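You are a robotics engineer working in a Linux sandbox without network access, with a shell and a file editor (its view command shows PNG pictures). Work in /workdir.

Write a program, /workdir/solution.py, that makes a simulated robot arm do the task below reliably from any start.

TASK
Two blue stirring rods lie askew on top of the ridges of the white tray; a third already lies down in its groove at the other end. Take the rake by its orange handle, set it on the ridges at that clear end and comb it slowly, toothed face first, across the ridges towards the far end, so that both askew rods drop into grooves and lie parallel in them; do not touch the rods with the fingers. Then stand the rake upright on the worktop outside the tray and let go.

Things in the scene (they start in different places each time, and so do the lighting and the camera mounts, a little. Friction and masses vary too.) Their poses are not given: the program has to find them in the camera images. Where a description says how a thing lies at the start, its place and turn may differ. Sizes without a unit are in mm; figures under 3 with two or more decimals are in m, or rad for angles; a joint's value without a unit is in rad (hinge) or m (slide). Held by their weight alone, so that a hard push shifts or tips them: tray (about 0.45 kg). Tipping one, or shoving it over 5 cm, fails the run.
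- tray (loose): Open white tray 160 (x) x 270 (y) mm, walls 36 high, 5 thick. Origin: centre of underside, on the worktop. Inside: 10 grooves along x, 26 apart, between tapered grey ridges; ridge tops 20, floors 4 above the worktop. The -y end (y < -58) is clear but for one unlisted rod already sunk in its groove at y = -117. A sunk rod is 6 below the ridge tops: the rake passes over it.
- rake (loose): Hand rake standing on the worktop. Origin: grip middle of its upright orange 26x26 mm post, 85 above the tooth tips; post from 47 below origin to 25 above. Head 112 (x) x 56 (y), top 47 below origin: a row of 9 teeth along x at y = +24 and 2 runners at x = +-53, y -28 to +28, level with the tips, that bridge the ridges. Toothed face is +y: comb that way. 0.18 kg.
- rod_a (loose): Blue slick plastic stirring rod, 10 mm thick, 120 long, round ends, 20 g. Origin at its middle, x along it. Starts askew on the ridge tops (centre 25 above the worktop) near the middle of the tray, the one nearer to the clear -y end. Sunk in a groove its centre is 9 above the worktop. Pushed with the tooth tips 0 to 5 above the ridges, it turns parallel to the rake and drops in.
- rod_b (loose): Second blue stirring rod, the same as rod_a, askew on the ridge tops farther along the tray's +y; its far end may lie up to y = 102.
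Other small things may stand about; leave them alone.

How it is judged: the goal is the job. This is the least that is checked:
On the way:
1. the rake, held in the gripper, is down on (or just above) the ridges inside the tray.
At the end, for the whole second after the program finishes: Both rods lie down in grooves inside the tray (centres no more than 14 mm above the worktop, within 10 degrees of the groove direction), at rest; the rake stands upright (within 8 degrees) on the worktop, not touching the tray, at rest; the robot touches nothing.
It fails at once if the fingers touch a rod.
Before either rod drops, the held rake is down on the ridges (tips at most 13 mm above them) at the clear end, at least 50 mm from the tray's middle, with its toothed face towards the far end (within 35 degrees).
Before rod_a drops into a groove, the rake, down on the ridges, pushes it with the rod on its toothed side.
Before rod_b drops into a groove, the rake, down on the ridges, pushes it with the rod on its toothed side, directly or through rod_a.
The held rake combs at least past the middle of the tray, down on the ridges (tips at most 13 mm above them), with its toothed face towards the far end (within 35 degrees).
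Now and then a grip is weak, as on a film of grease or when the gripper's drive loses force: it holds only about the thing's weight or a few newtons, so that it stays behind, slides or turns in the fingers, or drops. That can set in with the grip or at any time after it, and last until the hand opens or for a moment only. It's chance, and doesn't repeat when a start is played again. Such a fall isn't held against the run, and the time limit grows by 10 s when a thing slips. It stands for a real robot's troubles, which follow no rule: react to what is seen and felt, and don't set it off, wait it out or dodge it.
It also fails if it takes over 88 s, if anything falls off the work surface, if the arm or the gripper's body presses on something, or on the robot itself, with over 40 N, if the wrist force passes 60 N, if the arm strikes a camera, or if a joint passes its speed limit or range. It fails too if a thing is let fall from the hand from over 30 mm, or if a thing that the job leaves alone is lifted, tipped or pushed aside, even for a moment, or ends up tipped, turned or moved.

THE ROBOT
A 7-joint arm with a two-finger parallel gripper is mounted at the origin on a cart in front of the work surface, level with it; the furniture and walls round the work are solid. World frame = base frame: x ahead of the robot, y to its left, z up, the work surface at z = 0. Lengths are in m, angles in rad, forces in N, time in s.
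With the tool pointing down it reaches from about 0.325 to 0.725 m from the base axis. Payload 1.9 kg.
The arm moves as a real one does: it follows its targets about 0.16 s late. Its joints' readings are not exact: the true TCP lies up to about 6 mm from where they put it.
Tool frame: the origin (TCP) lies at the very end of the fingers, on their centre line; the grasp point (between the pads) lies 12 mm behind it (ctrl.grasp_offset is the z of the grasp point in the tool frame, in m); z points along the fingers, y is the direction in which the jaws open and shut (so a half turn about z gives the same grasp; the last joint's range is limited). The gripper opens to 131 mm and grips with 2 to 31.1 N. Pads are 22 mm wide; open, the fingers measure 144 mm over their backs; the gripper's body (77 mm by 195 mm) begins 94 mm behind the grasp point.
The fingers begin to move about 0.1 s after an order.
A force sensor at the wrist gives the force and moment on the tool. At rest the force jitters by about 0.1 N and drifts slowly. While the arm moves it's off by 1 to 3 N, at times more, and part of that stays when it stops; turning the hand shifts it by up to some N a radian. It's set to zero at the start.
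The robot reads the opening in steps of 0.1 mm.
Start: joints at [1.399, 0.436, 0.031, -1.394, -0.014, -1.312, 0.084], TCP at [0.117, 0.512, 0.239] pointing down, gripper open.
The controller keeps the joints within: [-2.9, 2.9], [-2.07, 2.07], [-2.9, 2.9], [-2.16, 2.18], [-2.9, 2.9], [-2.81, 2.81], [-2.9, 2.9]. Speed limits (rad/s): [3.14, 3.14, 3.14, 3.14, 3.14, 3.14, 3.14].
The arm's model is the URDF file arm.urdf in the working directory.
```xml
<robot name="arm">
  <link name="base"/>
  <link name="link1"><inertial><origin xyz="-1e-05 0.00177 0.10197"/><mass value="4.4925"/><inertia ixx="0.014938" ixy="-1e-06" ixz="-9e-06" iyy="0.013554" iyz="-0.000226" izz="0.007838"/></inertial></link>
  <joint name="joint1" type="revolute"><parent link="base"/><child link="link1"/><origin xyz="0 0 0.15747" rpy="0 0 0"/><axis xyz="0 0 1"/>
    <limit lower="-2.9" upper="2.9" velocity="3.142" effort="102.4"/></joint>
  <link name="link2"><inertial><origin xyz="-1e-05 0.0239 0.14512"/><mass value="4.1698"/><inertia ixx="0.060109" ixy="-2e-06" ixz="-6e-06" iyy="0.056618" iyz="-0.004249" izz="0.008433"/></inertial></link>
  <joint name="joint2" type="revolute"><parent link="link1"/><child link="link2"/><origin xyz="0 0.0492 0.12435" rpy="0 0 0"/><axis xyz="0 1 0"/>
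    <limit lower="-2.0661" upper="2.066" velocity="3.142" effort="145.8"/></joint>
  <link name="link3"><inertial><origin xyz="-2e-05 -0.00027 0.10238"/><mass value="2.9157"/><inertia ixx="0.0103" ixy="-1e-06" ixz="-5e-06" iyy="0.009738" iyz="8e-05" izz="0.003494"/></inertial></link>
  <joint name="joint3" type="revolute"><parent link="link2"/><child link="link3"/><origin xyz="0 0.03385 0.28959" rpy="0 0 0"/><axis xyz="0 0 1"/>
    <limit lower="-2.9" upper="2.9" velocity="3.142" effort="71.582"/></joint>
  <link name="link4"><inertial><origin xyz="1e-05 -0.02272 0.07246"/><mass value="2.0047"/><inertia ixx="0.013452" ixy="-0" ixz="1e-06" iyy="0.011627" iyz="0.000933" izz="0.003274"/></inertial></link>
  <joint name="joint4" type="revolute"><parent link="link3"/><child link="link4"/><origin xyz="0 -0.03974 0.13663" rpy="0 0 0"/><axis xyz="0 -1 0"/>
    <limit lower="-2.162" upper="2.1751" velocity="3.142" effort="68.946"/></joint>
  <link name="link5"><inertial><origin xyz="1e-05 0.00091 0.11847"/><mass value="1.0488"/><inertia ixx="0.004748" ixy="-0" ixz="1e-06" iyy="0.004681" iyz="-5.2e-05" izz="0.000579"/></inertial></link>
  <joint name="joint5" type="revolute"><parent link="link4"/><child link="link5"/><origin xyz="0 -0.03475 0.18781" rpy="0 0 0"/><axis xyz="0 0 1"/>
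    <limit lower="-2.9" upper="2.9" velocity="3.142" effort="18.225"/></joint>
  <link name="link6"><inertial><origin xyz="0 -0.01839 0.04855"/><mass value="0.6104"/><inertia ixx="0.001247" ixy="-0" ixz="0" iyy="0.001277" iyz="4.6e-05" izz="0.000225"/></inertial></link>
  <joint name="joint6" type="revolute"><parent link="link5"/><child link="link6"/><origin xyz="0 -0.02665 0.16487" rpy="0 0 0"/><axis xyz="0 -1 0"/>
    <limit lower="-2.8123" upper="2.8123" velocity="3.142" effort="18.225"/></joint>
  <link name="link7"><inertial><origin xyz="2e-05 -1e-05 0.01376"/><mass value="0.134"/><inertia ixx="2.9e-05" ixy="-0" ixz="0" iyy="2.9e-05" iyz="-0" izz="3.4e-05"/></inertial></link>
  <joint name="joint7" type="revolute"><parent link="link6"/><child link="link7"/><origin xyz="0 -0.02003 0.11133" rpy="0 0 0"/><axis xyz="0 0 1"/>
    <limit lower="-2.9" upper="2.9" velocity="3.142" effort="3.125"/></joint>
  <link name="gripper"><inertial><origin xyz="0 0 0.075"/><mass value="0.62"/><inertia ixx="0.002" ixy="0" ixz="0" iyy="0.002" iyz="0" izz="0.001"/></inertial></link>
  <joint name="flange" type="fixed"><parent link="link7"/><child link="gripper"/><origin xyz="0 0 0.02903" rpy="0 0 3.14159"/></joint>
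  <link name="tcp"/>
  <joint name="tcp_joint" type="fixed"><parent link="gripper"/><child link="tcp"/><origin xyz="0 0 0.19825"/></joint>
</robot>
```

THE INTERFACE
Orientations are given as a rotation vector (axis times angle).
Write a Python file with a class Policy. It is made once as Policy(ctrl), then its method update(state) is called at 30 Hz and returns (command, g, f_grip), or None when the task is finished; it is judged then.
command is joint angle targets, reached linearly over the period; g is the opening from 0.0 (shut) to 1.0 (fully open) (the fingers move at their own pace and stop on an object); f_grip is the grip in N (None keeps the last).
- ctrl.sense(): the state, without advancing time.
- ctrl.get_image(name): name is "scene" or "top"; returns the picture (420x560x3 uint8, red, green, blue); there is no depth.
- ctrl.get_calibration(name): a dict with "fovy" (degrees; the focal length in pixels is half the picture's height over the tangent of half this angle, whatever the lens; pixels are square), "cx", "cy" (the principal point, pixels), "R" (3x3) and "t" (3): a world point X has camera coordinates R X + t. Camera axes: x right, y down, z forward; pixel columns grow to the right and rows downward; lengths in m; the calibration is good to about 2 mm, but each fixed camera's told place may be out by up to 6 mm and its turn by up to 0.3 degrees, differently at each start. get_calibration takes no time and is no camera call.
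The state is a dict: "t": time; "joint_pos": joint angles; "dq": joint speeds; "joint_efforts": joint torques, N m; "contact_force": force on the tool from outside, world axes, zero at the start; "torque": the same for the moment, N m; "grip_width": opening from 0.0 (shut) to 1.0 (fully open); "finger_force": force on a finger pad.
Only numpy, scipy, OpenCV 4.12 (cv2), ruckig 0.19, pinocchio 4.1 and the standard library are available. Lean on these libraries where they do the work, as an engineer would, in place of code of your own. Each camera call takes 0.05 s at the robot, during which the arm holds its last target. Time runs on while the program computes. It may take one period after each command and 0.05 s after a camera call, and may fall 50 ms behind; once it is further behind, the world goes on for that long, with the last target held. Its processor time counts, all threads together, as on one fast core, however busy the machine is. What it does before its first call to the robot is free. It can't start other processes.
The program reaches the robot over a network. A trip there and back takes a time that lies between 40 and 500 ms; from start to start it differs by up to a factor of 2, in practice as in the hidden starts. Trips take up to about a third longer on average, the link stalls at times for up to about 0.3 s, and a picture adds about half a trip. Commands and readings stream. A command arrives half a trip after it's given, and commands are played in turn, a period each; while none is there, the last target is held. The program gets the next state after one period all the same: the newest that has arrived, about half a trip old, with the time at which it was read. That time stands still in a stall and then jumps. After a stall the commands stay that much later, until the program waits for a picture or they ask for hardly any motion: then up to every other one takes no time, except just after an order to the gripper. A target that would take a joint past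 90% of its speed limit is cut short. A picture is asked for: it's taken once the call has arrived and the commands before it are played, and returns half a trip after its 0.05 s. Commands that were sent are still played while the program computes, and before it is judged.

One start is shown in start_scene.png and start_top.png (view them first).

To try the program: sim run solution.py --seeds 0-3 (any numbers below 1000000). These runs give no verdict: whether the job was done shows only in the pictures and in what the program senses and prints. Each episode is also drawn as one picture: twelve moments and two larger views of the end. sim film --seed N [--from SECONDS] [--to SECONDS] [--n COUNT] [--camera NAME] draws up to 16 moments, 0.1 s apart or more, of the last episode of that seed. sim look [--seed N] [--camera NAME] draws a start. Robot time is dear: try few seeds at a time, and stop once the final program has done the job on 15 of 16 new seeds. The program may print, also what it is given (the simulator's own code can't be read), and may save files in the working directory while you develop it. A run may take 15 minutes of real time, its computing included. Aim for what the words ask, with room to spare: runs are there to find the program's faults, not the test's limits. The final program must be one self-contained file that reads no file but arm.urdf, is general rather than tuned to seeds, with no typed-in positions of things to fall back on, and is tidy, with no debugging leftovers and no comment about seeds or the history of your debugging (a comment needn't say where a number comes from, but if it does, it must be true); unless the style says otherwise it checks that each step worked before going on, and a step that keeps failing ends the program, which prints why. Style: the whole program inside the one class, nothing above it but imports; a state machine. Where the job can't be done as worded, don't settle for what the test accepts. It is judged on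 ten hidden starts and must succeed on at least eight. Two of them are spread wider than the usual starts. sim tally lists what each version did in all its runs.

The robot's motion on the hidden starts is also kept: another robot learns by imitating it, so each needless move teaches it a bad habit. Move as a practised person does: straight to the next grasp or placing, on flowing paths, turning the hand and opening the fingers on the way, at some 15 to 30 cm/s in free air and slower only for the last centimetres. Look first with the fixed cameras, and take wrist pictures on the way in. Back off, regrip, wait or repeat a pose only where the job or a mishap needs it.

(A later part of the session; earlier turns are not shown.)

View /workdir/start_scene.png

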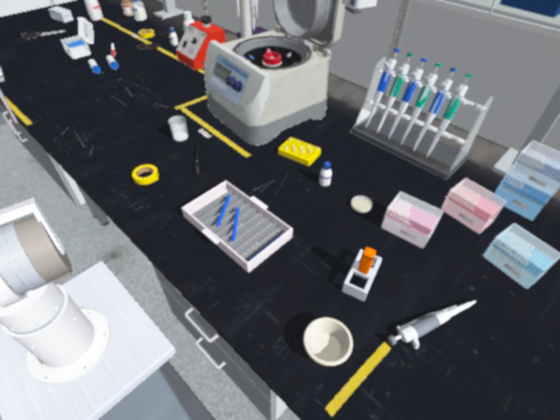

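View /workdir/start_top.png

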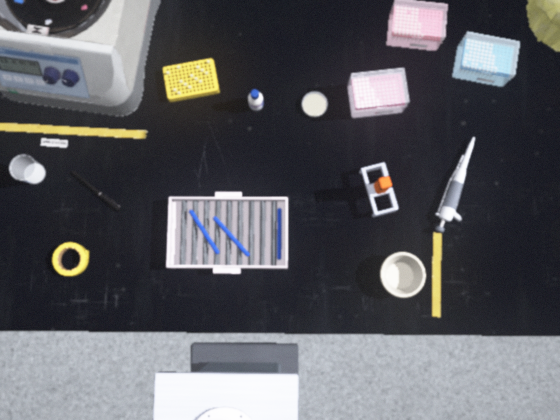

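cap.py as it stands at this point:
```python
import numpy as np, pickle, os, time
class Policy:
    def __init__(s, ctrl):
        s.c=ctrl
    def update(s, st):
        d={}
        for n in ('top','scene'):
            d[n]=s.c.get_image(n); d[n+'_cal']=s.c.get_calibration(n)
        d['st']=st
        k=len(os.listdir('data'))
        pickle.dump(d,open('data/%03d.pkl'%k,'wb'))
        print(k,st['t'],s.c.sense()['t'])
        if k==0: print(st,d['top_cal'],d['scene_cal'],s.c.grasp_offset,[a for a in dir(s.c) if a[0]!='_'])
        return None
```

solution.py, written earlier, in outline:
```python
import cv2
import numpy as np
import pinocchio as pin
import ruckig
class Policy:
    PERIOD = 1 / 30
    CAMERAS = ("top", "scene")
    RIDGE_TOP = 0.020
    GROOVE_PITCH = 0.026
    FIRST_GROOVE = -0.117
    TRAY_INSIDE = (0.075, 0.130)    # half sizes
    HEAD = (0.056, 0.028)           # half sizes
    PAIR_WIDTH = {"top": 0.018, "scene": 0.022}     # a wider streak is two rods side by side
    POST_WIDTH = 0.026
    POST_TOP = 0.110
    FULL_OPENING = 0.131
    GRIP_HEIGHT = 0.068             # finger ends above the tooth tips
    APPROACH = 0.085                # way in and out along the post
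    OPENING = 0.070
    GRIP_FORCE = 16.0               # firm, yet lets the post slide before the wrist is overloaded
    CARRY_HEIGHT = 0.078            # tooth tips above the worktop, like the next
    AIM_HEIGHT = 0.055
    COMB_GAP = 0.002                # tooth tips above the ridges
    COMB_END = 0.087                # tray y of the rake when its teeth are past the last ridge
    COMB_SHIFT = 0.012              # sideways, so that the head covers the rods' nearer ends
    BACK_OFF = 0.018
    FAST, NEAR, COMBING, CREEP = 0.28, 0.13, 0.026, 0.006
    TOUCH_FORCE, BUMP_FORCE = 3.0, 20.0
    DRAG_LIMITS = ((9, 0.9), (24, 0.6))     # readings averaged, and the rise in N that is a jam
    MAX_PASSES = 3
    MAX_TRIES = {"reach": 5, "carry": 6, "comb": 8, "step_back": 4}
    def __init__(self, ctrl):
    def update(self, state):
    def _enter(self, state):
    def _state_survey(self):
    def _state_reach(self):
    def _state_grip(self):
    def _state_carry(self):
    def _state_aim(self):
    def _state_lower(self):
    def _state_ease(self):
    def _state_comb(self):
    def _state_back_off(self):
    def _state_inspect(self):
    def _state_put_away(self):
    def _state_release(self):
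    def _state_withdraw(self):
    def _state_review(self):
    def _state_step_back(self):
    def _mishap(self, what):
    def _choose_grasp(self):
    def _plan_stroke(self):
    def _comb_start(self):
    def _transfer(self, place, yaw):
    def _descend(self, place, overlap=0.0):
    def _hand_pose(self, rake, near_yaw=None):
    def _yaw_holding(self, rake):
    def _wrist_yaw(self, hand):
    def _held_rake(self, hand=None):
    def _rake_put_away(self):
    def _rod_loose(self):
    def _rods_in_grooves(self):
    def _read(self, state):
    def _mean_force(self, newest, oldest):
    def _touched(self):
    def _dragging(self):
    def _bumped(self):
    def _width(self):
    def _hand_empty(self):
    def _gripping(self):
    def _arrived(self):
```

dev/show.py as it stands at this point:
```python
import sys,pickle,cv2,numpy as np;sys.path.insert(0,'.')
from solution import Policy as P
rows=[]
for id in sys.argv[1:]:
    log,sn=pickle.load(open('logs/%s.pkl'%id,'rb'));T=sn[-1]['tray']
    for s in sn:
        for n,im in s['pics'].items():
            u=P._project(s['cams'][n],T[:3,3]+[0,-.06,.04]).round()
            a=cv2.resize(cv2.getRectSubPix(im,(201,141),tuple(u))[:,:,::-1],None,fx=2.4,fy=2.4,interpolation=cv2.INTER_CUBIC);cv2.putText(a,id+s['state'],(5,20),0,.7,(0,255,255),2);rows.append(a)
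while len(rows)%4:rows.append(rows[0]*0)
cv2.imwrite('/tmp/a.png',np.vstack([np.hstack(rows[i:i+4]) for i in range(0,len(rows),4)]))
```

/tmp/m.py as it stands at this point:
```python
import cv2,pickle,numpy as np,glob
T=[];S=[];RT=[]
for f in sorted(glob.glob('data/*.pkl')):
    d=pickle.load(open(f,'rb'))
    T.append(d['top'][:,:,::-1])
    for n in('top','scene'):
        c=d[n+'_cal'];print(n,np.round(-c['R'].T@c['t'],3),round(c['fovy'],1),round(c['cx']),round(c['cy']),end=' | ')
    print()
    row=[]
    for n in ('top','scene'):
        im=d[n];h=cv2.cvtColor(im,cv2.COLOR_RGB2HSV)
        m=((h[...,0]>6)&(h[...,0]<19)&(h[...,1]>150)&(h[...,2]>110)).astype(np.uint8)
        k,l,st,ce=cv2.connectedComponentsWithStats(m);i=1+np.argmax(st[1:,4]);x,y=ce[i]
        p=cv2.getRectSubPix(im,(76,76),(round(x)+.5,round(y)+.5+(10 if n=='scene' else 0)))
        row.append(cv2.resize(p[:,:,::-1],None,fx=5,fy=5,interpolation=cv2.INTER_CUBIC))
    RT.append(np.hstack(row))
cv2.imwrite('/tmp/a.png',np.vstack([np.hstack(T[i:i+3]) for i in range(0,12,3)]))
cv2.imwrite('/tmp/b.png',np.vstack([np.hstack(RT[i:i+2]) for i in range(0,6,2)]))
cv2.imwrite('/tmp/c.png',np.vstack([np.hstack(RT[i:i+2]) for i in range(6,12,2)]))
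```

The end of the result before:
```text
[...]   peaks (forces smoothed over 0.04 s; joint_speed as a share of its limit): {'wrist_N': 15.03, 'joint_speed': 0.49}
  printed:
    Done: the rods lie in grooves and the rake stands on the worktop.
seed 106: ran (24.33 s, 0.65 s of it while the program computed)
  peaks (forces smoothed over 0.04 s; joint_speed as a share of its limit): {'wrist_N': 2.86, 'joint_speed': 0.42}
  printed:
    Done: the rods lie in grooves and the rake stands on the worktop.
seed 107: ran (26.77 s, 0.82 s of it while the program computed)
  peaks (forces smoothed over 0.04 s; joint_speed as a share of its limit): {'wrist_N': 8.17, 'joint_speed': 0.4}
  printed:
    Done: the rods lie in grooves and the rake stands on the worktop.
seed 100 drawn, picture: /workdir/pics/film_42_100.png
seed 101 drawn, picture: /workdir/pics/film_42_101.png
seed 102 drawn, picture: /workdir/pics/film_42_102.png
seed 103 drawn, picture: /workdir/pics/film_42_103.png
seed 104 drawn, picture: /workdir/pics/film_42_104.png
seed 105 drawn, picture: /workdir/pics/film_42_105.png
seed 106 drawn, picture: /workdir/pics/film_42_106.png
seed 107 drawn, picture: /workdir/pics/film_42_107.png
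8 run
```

```bash
cd /workdir; cat > dev/ends.py <<'E'
import cv2,sys,glob,numpy as np
o=[]
for s in range(int(sys.argv[1]),int(sys.argv[2])+1):
    im=cv2.imread(sorted(glob.glob('pics/film_*_%d.png'%s))[-1])[675:]
    a=cv2.resize(np.hstack([im[90:330,140:480],im[120:360,790:1090]]),None,fx=1.5,fy=1.5,interpolation=cv2.INTER_CUBIC);a=cv2.convertScaleAbs(a,alpha=1.25);cv2.putText(a,str(s),(5,25),0,.8,(0,255,255),2);o.append(a)
cv2.imwrite('/tmp/a.png',np.vstack([np.hstack(o[i:i+2]) for i in range(0,len(o),2)]))
E
python3 dev/ends.py 100 107
```

View /tmp/a.png

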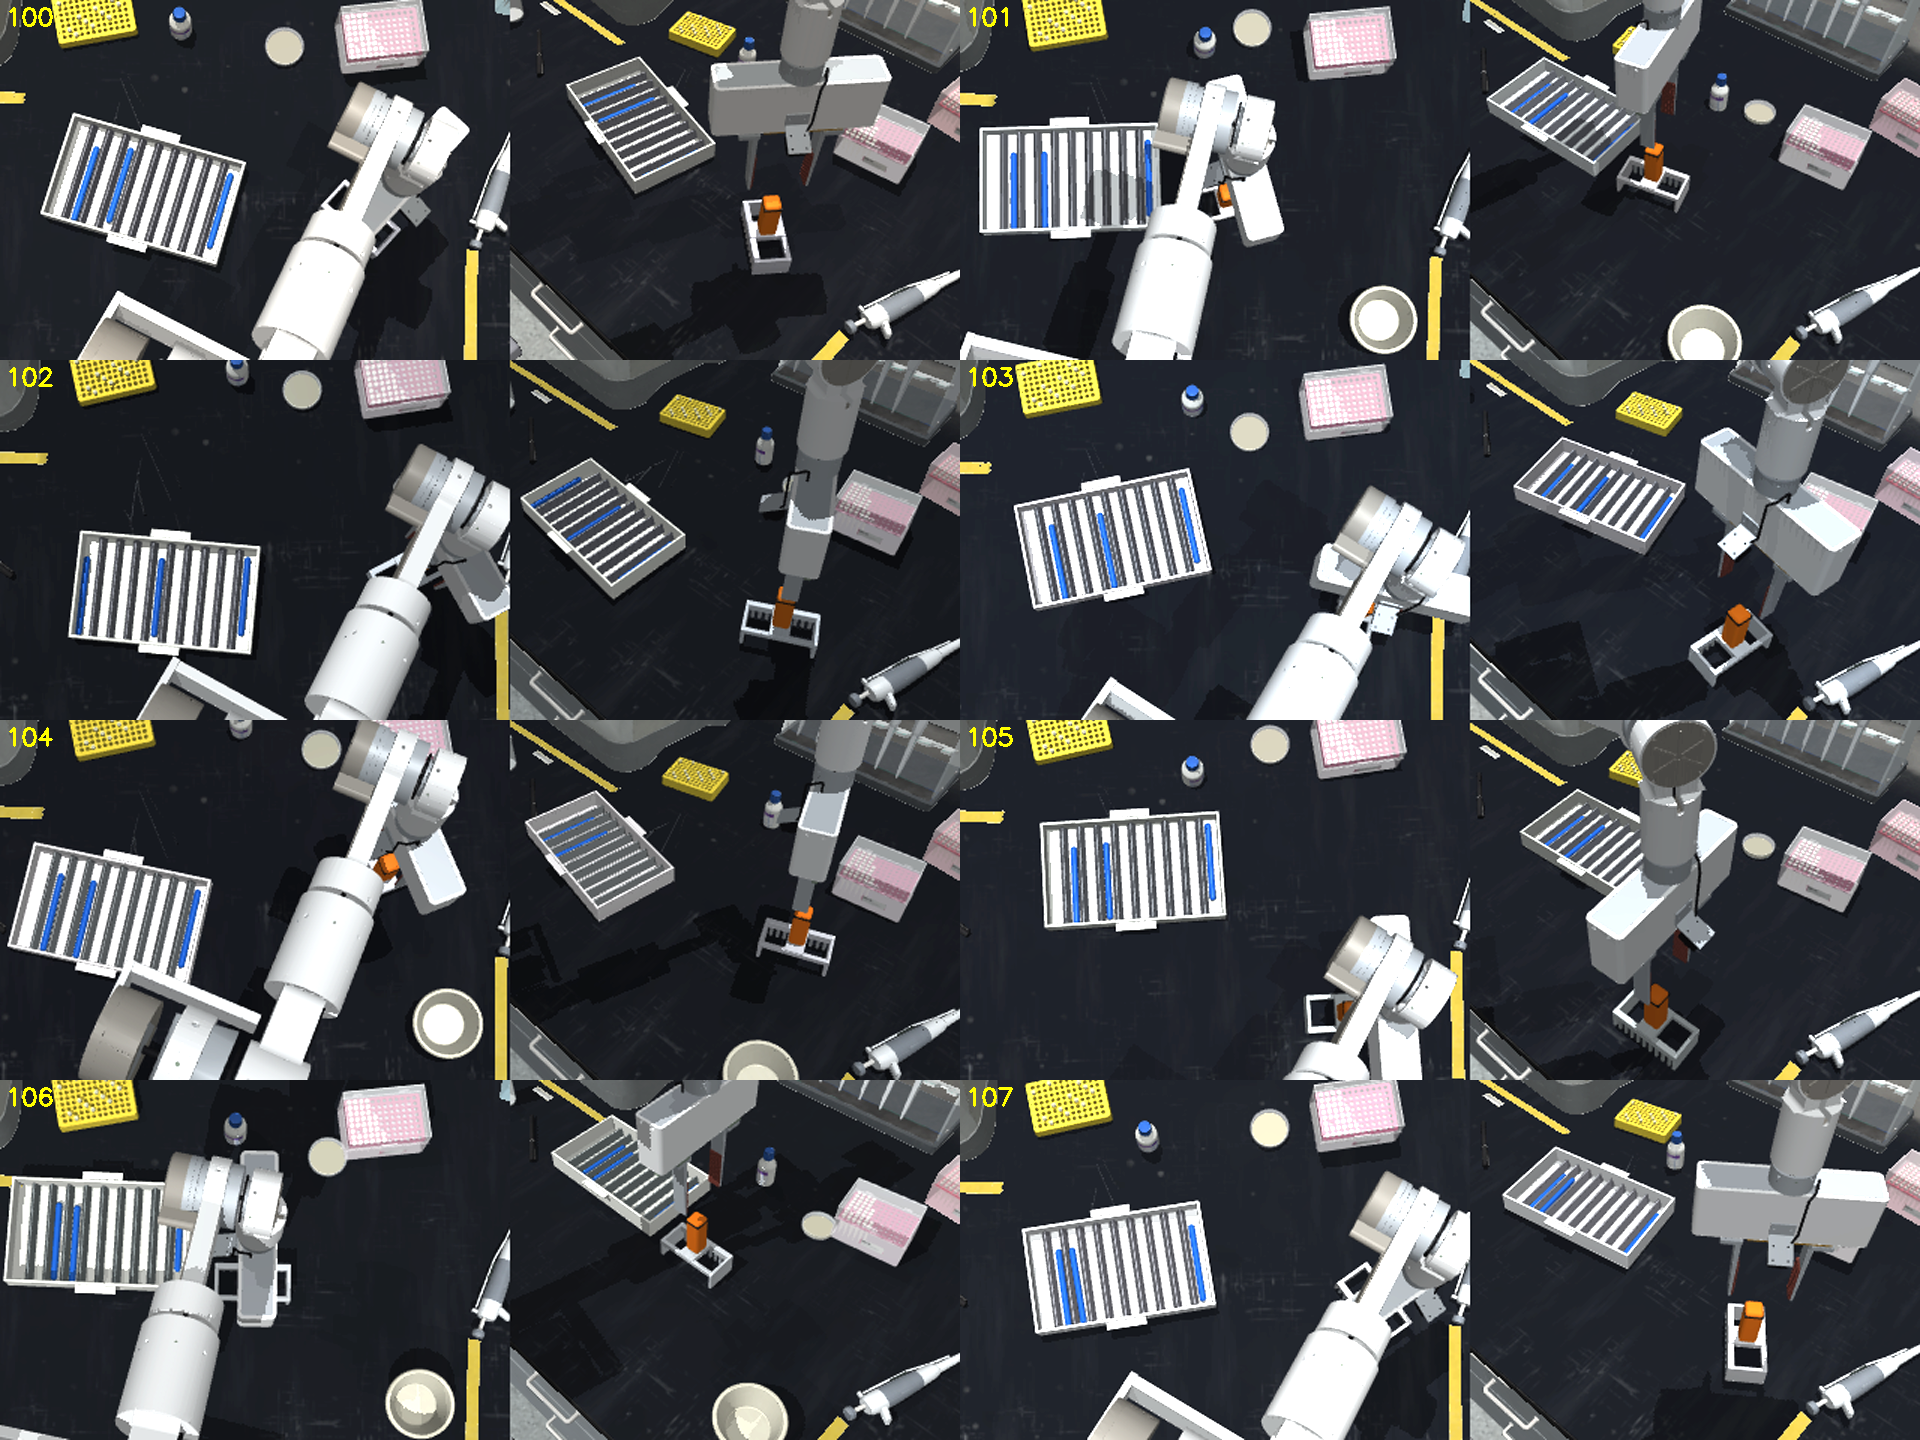

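```bash
cd /workdir; sim run solution.py --seeds 108-115 | grep -v drawn; python3 dev/ends.py 108 115
```

View /tmp/a.png

```text
seed 108: ran (26.52 s, 0.68 s of it while the program computed)
  peaks (forces smoothed over 0.04 s; joint_speed as a share of its limit): {'wrist_N': 11.47, 'joint_speed': 0.4}
  printed:
    Done: the rods lie in grooves and the rake stands on the worktop.
seed 109: ran (24.01 s, 0.8 s of it while the program computed)
  peaks (forces smoothed over 0.04 s; joint_speed as a share of its limit): {'wrist_N': 9.64, 'joint_speed': 0.55}
  printed:
    Done: the rods lie in grooves and the rake stands on the worktop.
seed 110: ran (25.93 s, 0.61 s of it while the program computed)
  peaks (forces smoothed over 0.04 s; joint_speed as a share of its limit): {'wrist_N': 9.3, 'joint_speed': 0.55}
  printed:
    Done: the rods lie in grooves and the rake stands on the worktop.
seed 111: ran (25.9 s, 0.79 s of it while the program computed)
  peaks (forces smoothed over 0.04 s; joint_speed as a share of its limit): {'wrist_N': 14.98, 'joint_speed': 0.43}
  printed:
    Done: the rods lie in grooves and the rake stands on the worktop.
seed 112: ran (24.22 s, 0.57 s of it while the program computed)
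  peaks (forces smoothed over 0.04 s; joint_speed as a share of its limit): {'wrist_N': 11.03, 'joint_speed': 0.52}
  printed:
    Done: the rods lie in grooves and the rake stands on the worktop.
seed 113: ran (25.91 s, 0.74 s of it while the program computed)
  peaks (forces smoothed over 0.04 s; joint_speed as a share of its limit): {'wrist_N': 9.05, 'joint_speed': 0.59}
  printed:
    Done: the rods lie in grooves and the rake stands on the worktop.
seed 114: ran (2.33 s, 0.42 s of it while the program computed)
  peaks (forces smoothed over 0.04 s; joint_speed as a share of its limit): {'wrist_N': 0.03, 'joint_speed': 0.0}
  printed:
    Gave up in state 'survey': the tray is not found in the scene picture.
seed 115: ran (25.2 s, 0.57 s of it while the program computed)
  peaks (forces smoothed over 0.04 s; joint_speed as a share of its limit): {'wrist_N': 11.64, 'joint_speed': 0.43}
  printed:
    Done: the rods lie in grooves and the rake stands on the worktop.
8 run
Traceback (most recent call last):
  File "/workdir/dev/ends.py", line 4, in <module>
    im=cv2.imread(sorted(glob.glob('pics/film_*_%d.png'%s))[-1])[675:]
                  ~~~~~~~~~~~~~~~~~~~~~~~~~~~~~~~~~~~~~~~~~^^^^
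IndexError: list index out of range
```

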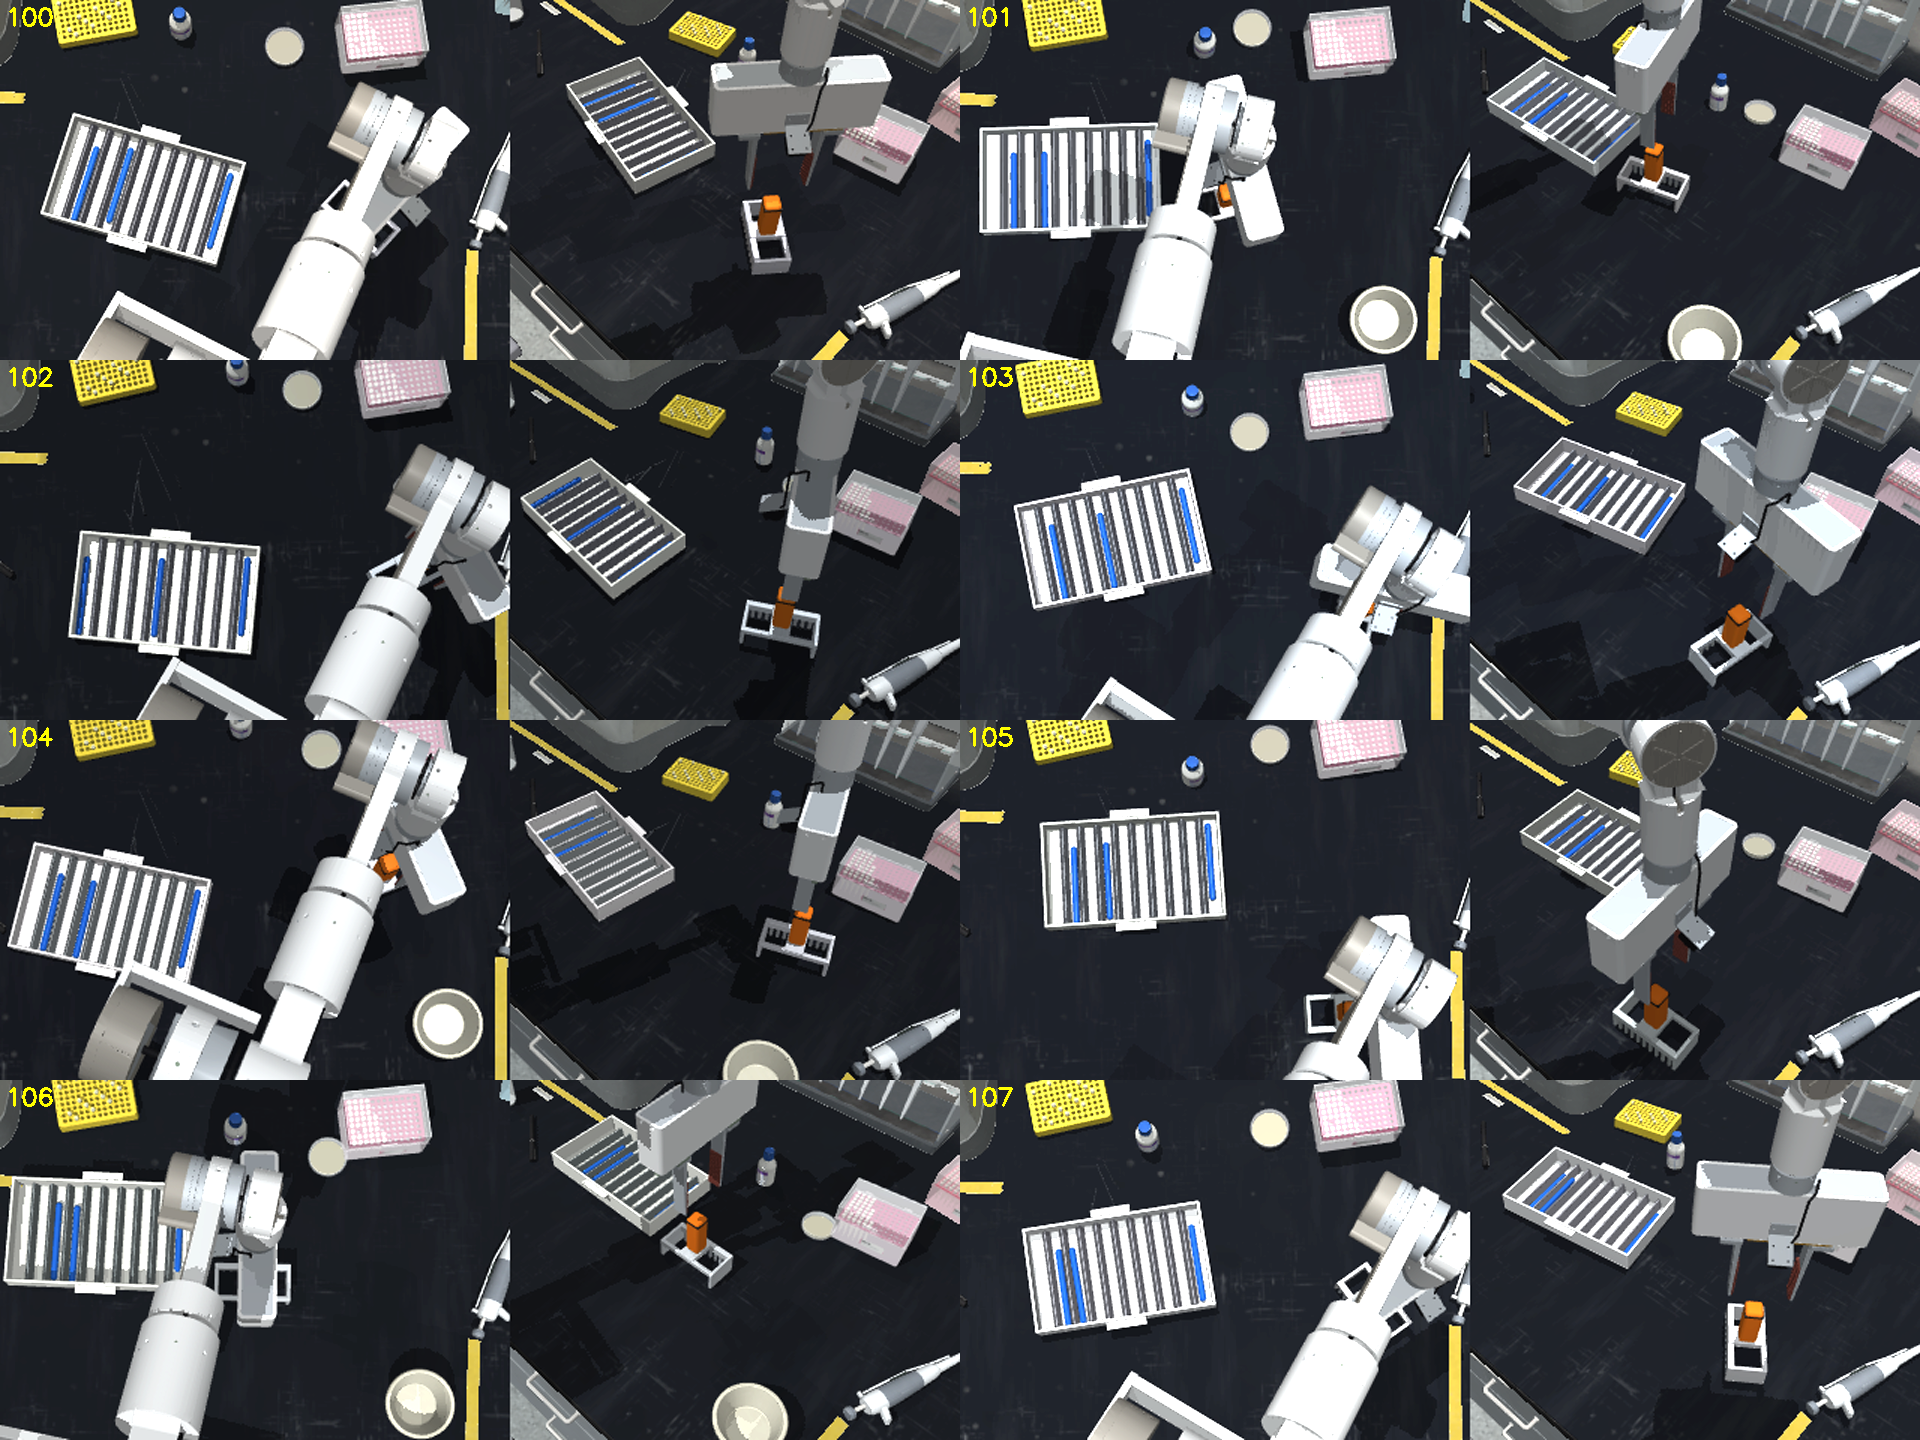

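```bash
cd /workdir; sim run cap.py --seeds 114 | tail -3; sed -i 's/^for s in range.*/for s in map(int,sys.argv[1:]):/' dev/ends.py; python3 dev/ends.py 108 109 110 111 112 113 115 115
python3 - <<'E'
import pickle,numpy as np,cv2,sys
sys.path.insert(0,'.')
from solution import *
class C:
    def get_calibration(s,n):return d[n+'_cal']
d=pickle.load(open('data/012.pkl','rb'));P=Policy(C())
f=lambda T:np.round(np.r_[T.translation[:2]*1e3,P._yaw(T)*57.3],1)
T=next(P._search_tray(d['top']));print(f(T));T,m=P._fit_upright(P.tray_model,'top',d,T,4);print(f(T),m)
for r in(0,3,6,10,20):
    S,m=P._fit_upright(P.tray_model,'scene',d,T,r);print(r,f(S),m)
cv2.imwrite('/tmp/b.png',cv2.resize(np.hstack([d['top'],d['scene']])[:,:,::-1],None,fx=1.6,fy=1.6))
E
```

View /tmp/a.png

View /tmp/b.png

```text
  printed:
    12 0.0 0.525
1 run
[558.  32.   6.]
[559.9  32.3   7. ] 0.14560428725951455
0 [559.9  32.3   7. ] 0.8162069340091775
3 [561.2  31.8   6.8] 0.7838855144745103
6 [564.2  32.2   6.9] 0.6940574143898925
10 [570.5  35.1   7.3] 0.38028421077518937
20 [569.8  47.5   7. ] 0.11589202381852054
```

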